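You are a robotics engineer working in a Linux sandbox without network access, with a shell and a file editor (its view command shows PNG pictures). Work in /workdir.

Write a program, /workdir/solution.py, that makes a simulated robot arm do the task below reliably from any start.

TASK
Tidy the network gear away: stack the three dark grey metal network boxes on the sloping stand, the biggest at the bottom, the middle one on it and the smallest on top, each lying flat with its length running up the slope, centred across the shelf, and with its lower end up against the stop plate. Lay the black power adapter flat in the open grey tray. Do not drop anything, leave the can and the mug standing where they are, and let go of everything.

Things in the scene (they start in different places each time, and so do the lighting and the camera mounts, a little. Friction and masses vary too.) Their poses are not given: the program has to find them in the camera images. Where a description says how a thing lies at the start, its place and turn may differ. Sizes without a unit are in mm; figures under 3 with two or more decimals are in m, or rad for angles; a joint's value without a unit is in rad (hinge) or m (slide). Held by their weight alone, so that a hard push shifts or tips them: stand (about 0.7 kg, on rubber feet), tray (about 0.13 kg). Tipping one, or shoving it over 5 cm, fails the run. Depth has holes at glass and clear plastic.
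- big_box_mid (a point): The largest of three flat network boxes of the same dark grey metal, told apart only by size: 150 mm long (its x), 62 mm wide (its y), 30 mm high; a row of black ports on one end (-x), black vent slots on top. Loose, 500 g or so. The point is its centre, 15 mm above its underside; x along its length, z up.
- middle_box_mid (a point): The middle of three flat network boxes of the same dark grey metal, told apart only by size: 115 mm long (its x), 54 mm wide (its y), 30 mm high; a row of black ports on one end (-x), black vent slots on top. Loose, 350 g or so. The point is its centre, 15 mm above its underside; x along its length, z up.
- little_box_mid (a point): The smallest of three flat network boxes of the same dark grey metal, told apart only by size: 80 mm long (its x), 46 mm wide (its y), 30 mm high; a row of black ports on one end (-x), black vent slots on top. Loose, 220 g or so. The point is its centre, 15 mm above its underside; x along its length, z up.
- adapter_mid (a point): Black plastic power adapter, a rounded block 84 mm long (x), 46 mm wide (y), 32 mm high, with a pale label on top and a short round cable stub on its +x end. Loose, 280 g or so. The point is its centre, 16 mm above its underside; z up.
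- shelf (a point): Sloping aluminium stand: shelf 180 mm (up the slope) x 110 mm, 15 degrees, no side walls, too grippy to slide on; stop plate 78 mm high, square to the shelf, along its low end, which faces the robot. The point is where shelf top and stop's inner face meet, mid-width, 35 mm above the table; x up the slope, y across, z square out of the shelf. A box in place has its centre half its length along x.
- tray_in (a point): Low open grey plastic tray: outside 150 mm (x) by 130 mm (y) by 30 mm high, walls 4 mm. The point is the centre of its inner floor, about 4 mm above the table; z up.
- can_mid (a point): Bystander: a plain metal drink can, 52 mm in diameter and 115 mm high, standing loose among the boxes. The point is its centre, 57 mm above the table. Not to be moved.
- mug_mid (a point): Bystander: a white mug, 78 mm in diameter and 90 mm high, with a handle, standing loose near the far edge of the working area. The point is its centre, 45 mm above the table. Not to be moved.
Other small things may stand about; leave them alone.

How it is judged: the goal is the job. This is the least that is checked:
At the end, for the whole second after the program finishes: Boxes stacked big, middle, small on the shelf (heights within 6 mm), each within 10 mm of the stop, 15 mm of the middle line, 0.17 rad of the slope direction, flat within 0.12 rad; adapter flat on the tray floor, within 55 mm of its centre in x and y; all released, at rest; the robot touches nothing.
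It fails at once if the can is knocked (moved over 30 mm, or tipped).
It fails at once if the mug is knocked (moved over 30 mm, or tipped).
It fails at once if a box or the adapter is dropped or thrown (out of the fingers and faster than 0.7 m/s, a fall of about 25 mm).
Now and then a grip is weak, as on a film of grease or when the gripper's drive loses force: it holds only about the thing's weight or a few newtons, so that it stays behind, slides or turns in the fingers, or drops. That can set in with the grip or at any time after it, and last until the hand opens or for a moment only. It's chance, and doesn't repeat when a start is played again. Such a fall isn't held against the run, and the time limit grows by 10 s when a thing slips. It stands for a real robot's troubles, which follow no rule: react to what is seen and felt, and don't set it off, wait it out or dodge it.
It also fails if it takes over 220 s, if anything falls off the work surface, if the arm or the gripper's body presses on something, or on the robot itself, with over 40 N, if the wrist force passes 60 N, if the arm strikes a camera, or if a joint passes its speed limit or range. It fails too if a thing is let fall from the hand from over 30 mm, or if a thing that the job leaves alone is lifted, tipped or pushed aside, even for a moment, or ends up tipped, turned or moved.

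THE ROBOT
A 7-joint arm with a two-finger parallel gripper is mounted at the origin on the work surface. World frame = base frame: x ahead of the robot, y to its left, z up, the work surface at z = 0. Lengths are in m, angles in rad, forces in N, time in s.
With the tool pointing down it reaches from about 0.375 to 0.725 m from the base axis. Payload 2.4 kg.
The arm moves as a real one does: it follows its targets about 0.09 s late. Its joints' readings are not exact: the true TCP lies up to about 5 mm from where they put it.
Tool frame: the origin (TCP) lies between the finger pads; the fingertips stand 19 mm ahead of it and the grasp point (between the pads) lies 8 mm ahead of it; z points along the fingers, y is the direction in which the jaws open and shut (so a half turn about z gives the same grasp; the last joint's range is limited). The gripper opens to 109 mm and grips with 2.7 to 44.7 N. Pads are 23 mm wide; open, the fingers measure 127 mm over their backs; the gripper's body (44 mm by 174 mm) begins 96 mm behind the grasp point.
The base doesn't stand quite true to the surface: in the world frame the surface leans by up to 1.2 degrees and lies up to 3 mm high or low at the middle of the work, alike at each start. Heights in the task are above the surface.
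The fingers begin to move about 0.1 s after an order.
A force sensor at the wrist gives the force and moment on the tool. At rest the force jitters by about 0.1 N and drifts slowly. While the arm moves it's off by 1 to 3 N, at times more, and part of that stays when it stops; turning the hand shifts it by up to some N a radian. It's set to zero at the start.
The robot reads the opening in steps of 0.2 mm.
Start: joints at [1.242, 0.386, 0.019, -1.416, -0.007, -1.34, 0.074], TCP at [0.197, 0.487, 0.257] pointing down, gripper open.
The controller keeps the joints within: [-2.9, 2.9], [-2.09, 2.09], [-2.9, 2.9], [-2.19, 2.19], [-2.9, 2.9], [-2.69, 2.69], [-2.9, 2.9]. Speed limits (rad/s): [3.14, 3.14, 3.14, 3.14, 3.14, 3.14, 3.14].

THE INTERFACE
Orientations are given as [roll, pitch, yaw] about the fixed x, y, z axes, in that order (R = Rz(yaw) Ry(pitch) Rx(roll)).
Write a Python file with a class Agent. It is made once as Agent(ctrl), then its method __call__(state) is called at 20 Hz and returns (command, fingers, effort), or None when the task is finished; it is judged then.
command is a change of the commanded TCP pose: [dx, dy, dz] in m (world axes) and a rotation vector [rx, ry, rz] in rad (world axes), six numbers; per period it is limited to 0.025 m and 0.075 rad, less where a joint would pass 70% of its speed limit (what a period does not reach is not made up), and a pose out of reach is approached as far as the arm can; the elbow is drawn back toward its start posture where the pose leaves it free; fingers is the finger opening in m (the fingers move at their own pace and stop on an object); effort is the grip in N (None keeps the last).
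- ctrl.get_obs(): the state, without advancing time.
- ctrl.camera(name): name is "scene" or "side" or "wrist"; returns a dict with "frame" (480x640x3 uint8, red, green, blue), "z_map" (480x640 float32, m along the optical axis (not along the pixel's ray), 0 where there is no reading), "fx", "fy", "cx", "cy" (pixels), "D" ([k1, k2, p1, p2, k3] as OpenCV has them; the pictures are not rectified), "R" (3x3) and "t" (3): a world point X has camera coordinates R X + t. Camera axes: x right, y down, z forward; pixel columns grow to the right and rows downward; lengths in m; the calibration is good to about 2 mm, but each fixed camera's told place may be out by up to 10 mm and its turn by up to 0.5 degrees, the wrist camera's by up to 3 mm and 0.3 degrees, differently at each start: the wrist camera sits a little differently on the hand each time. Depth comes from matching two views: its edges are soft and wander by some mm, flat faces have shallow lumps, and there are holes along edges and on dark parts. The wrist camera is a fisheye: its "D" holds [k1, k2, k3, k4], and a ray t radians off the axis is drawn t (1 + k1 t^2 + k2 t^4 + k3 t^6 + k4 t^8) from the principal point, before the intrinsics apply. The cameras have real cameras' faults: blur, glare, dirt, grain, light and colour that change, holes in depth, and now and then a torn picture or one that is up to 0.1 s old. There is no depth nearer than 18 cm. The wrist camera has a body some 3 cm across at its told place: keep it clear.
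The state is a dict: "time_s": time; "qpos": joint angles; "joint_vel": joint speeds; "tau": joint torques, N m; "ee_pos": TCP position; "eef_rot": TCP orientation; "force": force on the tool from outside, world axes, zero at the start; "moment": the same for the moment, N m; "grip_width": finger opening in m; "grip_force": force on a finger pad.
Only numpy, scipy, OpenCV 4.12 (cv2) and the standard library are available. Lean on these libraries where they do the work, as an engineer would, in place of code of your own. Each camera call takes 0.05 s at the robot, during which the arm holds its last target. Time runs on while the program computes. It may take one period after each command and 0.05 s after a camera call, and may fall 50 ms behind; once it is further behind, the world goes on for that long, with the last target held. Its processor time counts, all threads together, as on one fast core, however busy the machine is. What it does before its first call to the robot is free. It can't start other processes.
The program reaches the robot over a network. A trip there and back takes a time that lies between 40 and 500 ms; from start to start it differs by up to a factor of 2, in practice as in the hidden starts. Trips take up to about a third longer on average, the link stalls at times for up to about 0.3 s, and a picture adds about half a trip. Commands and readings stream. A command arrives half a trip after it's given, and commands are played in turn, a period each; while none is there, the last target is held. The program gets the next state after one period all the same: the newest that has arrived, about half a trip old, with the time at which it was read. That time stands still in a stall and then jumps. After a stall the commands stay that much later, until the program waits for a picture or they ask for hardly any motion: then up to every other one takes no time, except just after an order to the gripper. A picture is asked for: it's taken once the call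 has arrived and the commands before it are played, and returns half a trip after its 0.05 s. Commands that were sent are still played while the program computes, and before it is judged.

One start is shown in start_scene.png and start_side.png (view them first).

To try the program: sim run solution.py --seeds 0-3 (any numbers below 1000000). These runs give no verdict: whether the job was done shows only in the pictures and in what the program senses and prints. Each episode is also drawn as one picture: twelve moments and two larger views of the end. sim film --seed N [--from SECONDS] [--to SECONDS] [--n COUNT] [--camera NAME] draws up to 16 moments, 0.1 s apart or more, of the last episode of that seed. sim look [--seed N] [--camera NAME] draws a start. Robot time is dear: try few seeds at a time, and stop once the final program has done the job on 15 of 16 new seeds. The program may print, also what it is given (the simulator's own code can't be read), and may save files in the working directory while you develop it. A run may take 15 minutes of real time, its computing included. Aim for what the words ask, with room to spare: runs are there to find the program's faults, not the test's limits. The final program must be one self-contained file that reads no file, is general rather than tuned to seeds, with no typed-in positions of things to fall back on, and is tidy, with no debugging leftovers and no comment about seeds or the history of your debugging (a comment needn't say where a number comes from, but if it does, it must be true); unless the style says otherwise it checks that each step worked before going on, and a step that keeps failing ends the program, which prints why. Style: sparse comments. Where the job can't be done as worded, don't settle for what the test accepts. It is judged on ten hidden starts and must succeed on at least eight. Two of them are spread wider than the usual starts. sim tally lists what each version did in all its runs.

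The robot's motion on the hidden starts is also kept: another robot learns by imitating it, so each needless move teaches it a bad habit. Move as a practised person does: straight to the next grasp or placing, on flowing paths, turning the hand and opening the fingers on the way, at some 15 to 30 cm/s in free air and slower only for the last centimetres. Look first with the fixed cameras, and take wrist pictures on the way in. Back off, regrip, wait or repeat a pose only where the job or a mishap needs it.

View /workdir/start_scene.png

View /workdir/start_side.png

```bash
cd /workdir; ls -la; sim --help; sim run --help; sim look --help; sim film --help; nproc; python3 -V; python3 -c "import cv2,scipy,numpy;print(cv2.__version__,scipy.__version__,numpy.__version__)"; python3 -c "import matplotlib"
```

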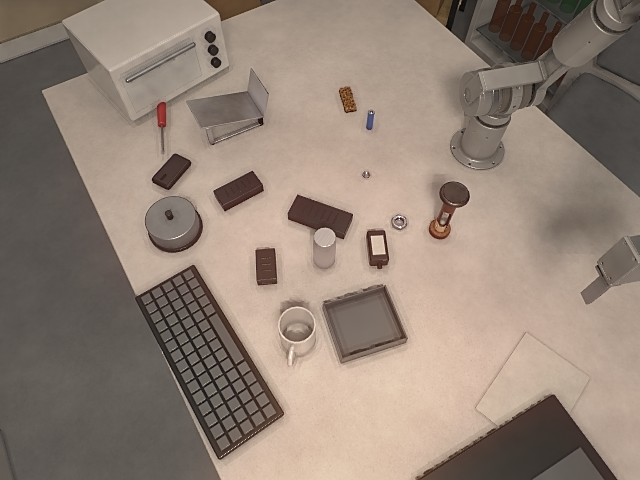

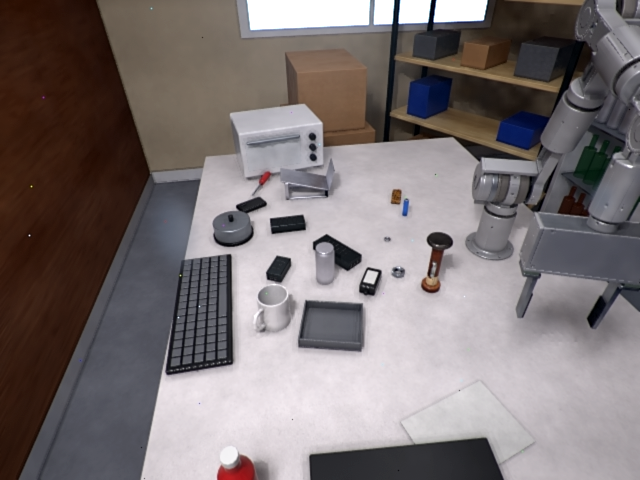

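```text
total 724
drwxr-xr-x  3 agent agent   4096 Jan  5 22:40 .
drwxr-xr-x 23 root  root    4096 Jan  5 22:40 ..
drwxr-xr-x  2 agent agent   4096 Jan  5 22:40 pics
-rw-r--r--  1 agent agent 378366 Jan  1  1970 start_scene.png
-rw-r--r--  1 agent agent 347059 Jan  1  1970 start_side.png
usage: sim [-h] {run,look,film,tally} ...

positional arguments:
  {run,look,film,tally}

options:
  -h, --help            show this help message and exit
usage: sim run [-h] [--seeds SEEDS] [--film] program

positional arguments:
  program

options:
  -h, --help     show this help message and exit
  --seeds SEEDS
  --film
usage: sim look [-h] [--seed SEED] [--camera CAMERA]

options:
  -h, --help       show this help message and exit
  --seed SEED
  --camera CAMERA
usage: sim film [-h] [--seed SEED] [--from START] [--to STOP] [--n N]
                [--camera CAMERA]

options:
  -h, --help       show this help message and exit
  --seed SEED
  --from START
  --to STOP
  --n N
  --camera CAMERA
4
Python 3.13.15
4.12.0 1.16.1 2.3.5
Traceback (most recent call last):
  File "<string>", line 1, in <module>
    import matplotlib
ModuleNotFoundError: No module named 'matplotlib'
```

```bash
cd /workdir; mkdir -p data; cat > grab.py <<'E'
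import numpy as np, pickle, os, time
class Agent:
    def __init__(s, ctrl):
        s.c=ctrl
    def __call__(s, st):
        d={'st':st}
        for n in ['scene','side','wrist']:
            d[n]=[]
            for k in range(2):
                d[n].append(s.c.camera(n)); print(n, s.c.get_obs()['time_s'])
        i=0
        while os.path.exists(f'/workdir/data/g{i}.pkl'): i+=1
        pickle.dump(d,open(f'/workdir/data/g{i}.pkl','wb'))
        print(i,st)
        for n in ['scene','side','wrist']:
            c=d[n][0]; print(n,{k:c[k] for k in c if k not in('frame','z_map')}, -np.array(c['R']).T@c['t'])
        return None
E
time sim run grab.py --seeds 0; ls data pics; for s in 1 2 3; do sim look --seed $s; done
```

```text
seed 0: ran (4.55 s)
  peaks (forces smoothed over 0.04 s; joint_speed as a share of its limit): {'wrist_N': 0.15, 'joint_speed': 0.0}
  printed:
    scene 0.375
    scene 0.925
    side 1.475
    side 1.9917
    wrist 2.5333
    wrist 3.0417
    0 {'time_s': 0.0, 'qpos': array([ 1.24438847,  0.38572984,  0.02184936, -1.41637346, -0.0048046 ,
           -1.34185149,  0.07514767]), 'joint_vel': array([ 0.00097695, -0.000679  ,  0.00082262,  0.00052572,  0.00509057,
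            0.0016019 , -0.00037752]), 'tau': array([-2.99737654e-01, -2.36170519e+01, -1.07017661e+00,  1.05092647e+01,
           -3.57237871e-01,  6.38111232e-02,  1.22046088e-02]), 'ee_pos': array([0.19328706, 0.48744814, 0.25725294]), 'eef_rot': array([-3.13823005e+00,  2.53203820e-03,  1.19059457e+00]), 'force': array([0., 0., 0.]), 'moment': array([-0.00247151, -0.00159866, -0.00371754]), 'grip_force': 0.0, 'grip_width': 0.108817}
    scene {'fx': 493.37, 'fy': 493.37, 'cx': 316.42, 'cy': 217.2, 'D': array([0., 0., 0., 0., 0.]), 'R': array([[-0.87150212,  0.49013671,  0.01581324],
           [ 0.4190398 ,  0.76106168, -0.49516741],
           [-0.25473458, -0.42491308, -0.86865366]]), 't': array([ 0.45390382, -0.18373387,  1.34179672])} [0.81437196 0.48750485 1.06739992]
    side {'fx': 391.97, 'fy': 391.51, 'cx': 324.31, 'cy': 243.04, 'D': array([-5.293e-02,  5.821e-02,  7.000e-05,  2.400e-04, -1.911e-02]), 'R': array([[-0.99061127,  0.13299248,  0.03165923],
           [ 0.05274394,  0.5854521 , -0.80898944],
           [-0.12612447, -0.79972422, -0.58697   ]]), 't': array([0.53498076, 0.03353758, 1.23116927])} [0.68346964 0.89381282 0.7328539 ]
    wrist {'fx': 152.5, 'fy': 152.2, 'cx': 320.5, 'cy': 237.15, 'D': array([ 0.1013, -0.0175,  0.    ,  0.    ]), 'R': array([[ 0.92883268, -0.37048893, -0.00279455],
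           [-0.35923739, -0.90241887,  0.23788375],
           [-0.09065515, -0.21995029, -0.97128961]]), 't': array([0.02149329, 0.47843751, 0.5447784 ])} [0.20129594 0.55953823 0.41538516]
1 run
data:
g0.pkl

pics:
picture: /workdir/pics/look_1.png
picture: /workdir/pics/look_2.png
picture: /workdir/pics/look_3.png

real	0m9.543s
user	0m0.033s
sys	0m0.011s
```

```bash
cd /workdir; sim run grab.py --seeds 1-11 | grep -E "^seed|wrist [0-9]|\]\)\} "; ls data pics; python3 -c "
import pickle,cv2,numpy as np
for n in ['scene','side']:
  for j in range(2):
    ims=[pickle.load(open(f'data/g{i}.pkl','rb'))[n][0]['frame'][...,::-1] for i in range(6*j,6*j+6)]
    cv2.imwrite(f'pics/m_{n}{j}.png',np.vstack([np.hstack(ims[:3]),np.hstack(ims[3:])]))
"
```

View /workdir/pics/m_scene0.png

View /workdir/pics/m_scene1.png

```text
seed 1: ran (5.14 s)
    wrist 3.0167
    wrist 3.6333
           [-0.25959914, -0.41403881, -0.87245639]]), 't': array([ 0.44959753, -0.214556  ,  1.30029559])} [0.81833395 0.46676822 1.02537692]
           [-0.12897977, -0.79574122, -0.59174329]]), 't': array([0.5293173 , 0.00419783, 1.25297317])} [0.68334564 0.90789879 0.74759262]
           [-0.09065529, -0.21995146, -0.97128934]]), 't': array([0.02149411, 0.47843639, 0.54478021])} [0.20129546 0.55953826 0.41538648]
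seed 2: ran (5.43 s)
    wrist 3.2583
    wrist 3.9167
           [-0.25386312, -0.44073256, -0.86099264]]), 't': array([ 0.47112559, -0.19963366,  1.3332094 ])} [0.83215339 0.4966704  1.04885626]
           [-0.10344224, -0.79264893, -0.60083889]]), 't': array([0.55659477, 0.02664476, 1.25802271])} [0.68102512 0.91455602 0.77001357]
           [-0.09065489, -0.21995006, -0.97128969]]), 't': array([0.02149468, 0.47843511, 0.54478065])} [0.20129398 0.55953694 0.4153881 ]
seed 3: ran (4.16 s)
    wrist 2.2333
    wrist 2.7167
           [-2.53467836e-01, -4.34160301e-01, -8.64441374e-01]]), 't': array([ 0.47581108, -0.19522741,  1.32856164])} [0.83270072 0.48215224 1.05058302]
           [-0.11991588, -0.81853264, -0.56180468]]), 't': array([0.52142237, 0.05266261, 1.24694694])} [0.66296089 0.92153148 0.73538689]
           [-0.09065688, -0.21995017, -0.97128948]]), 't': array([0.02149481, 0.47843629, 0.54477929])} [0.20129447 0.55953799 0.41538604]
seed 4: ran (4.83 s)
    wrist 2.75
    wrist 3.3417
           [-0.27677271, -0.4326333 , -0.85803572]]), 't': array([ 0.42786637, -0.20536835,  1.35248717])} [0.82988392 0.50605705 1.05340698]
           [-0.15736725, -0.78638006, -0.59736249]]), 't': array([0.51231854, 0.02661658, 1.2570709 ])} [0.69899037 0.87955012 0.76237131]
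           [-0.09065741, -0.21994946, -0.97128959]]), 't': array([0.02149545, 0.47843777, 0.54478005])} [0.20129424 0.55953958 0.41538673]
seed 5: ran (5.44 s)
    wrist 3.2167
    wrist 3.95
           [-0.24246381, -0.43798222, -0.86566903]]), 't': array([ 0.49487447, -0.16076481,  1.31895282])} [0.82240177 0.47764437 1.05161485]
           [-0.11592744, -0.80399027, -0.58323278]]), 't': array([0.52884925, 0.02956792, 1.2447099 ])} [0.66427438 0.90428683 0.75555504]
           [-0.09065583, -0.21995002, -0.97128961]]), 't': array([0.02149458, 0.47843506, 0.54477976])} [0.20129386 0.55953683 0.41538708]
seed 6: ran (4.47 s)
    wrist 2.5167
    wrist 3.0167
           [-0.24770483, -0.42111311, -0.87252855]]), 't': array([ 0.46003818, -0.2044599 ,  1.33090266])} [0.8168688  0.48498133 1.05936743]
           [-0.14046129, -0.80550025, -0.57570823]]), 't': array([0.5162376 , 0.05314765, 1.25075894])} [0.68219899 0.89831995 0.74923273]
           [-0.09065619, -0.21994957, -0.97128968]]), 't': array([0.02149478, 0.47843732, 0.54477948])} [0.20129457 0.5595387  0.41538647]
seed 7: ran (5.96 s)
    wrist 3.7083
    wrist 4.425
           [-0.24863103, -0.43864156, -0.86358334]]), 't': array([ 0.46778242, -0.18421918,  1.29431418])} [0.80699786 0.47314302 1.02610742]
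           [-0.12174328, -0.78201636, -0.61125199]]), 't': array([ 0.51913387, -0.0103685 ,  1.24059091])} [0.66435673 0.89205008 0.75600931]
           [-0.09065731, -0.21994941, -0.97128961]]), 't': array([0.02149582, 0.47843784, 0.54478124])} [0.20129436 0.55953991 0.41538791]
seed 8: ran (5.47 s)
    wrist 3.3
    wrist 3.975
           [-0.28559387, -0.45587205, -0.84298091]]), 't': array([ 0.45718774, -0.18601772,  1.32928749])} [0.84941589 0.48862173 1.02487556]
           [-0.14173665, -0.79249648, -0.59317793]]), 't': array([0.52873087, 0.03709374, 1.26631141])} [0.69750515 0.89373359 0.77408249]
           [-0.09065609, -0.21995005, -0.97128958]]), 't': array([0.02149571, 0.47843483, 0.544781  ])} [0.20129373 0.55953705 0.41538827]
seed 9: ran (4.15 s)
    wrist 2.225
    wrist 2.725
           [-0.24687002, -0.44069462, -0.86304313]]), 't': array([ 0.47496826, -0.18754311,  1.31683234])} [0.81907959 0.49636388 1.03804923]
           [-0.12397344, -0.79169062, -0.59821112]]), 't': array([0.54604664, 0.02603656, 1.25916502])} [0.69612186 0.91187409 0.75381787]
           [-0.09065733, -0.21994952, -0.97128958]]), 't': array([0.02149572, 0.47843572, 0.54477997])} [0.20129288 0.55953796 0.41538713]
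seed 10: ran (5.39 s)
    wrist 3.2
    wrist 3.9083
           [-0.23131554, -0.42951166, -0.87293348]]), 't': array([ 0.48637401, -0.20235327,  1.31886065])} [0.8172484  0.4958394  1.05030866]
           [-0.13440814, -0.79195847, -0.59559737]]), 't': array([0.53615256, 0.04062322, 1.28108844])} [0.70076075 0.91658739 0.77401507]
           [-0.09065492, -0.21994973, -0.97128976]]), 't': array([0.02149401, 0.47843752, 0.54477886])} [0.20129559 0.55953823 0.41538597]
seed 11: ran (5.62 s)
    wrist 3.1333
    wrist 4.1167
           [-0.25620582, -0.44496464, -0.85811715]]), 't': array([ 0.4517449 , -0.17439266,  1.33205177])} [0.80813818 0.50478397 1.04926355]
           [-0.14606199, -0.77446773, -0.61552061]]), 't': array([0.51498486, 0.00196358, 1.27176465])} [0.69226027 0.8918954  0.77967742]
           [-0.090656  , -0.21995093, -0.97128939]]), 't': array([0.02149566, 0.47843496, 0.54478231])} [0.20129348 0.55953796 0.41538903]
data:
g0.pkl
g1.pkl
g10.pkl
g11.pkl
g2.pkl
g3.pkl
g4.pkl
g5.pkl
g6.pkl
g7.pkl
g8.pkl
g9.pkl

pics:
look_1.png
look_2.png
look_3.png
```

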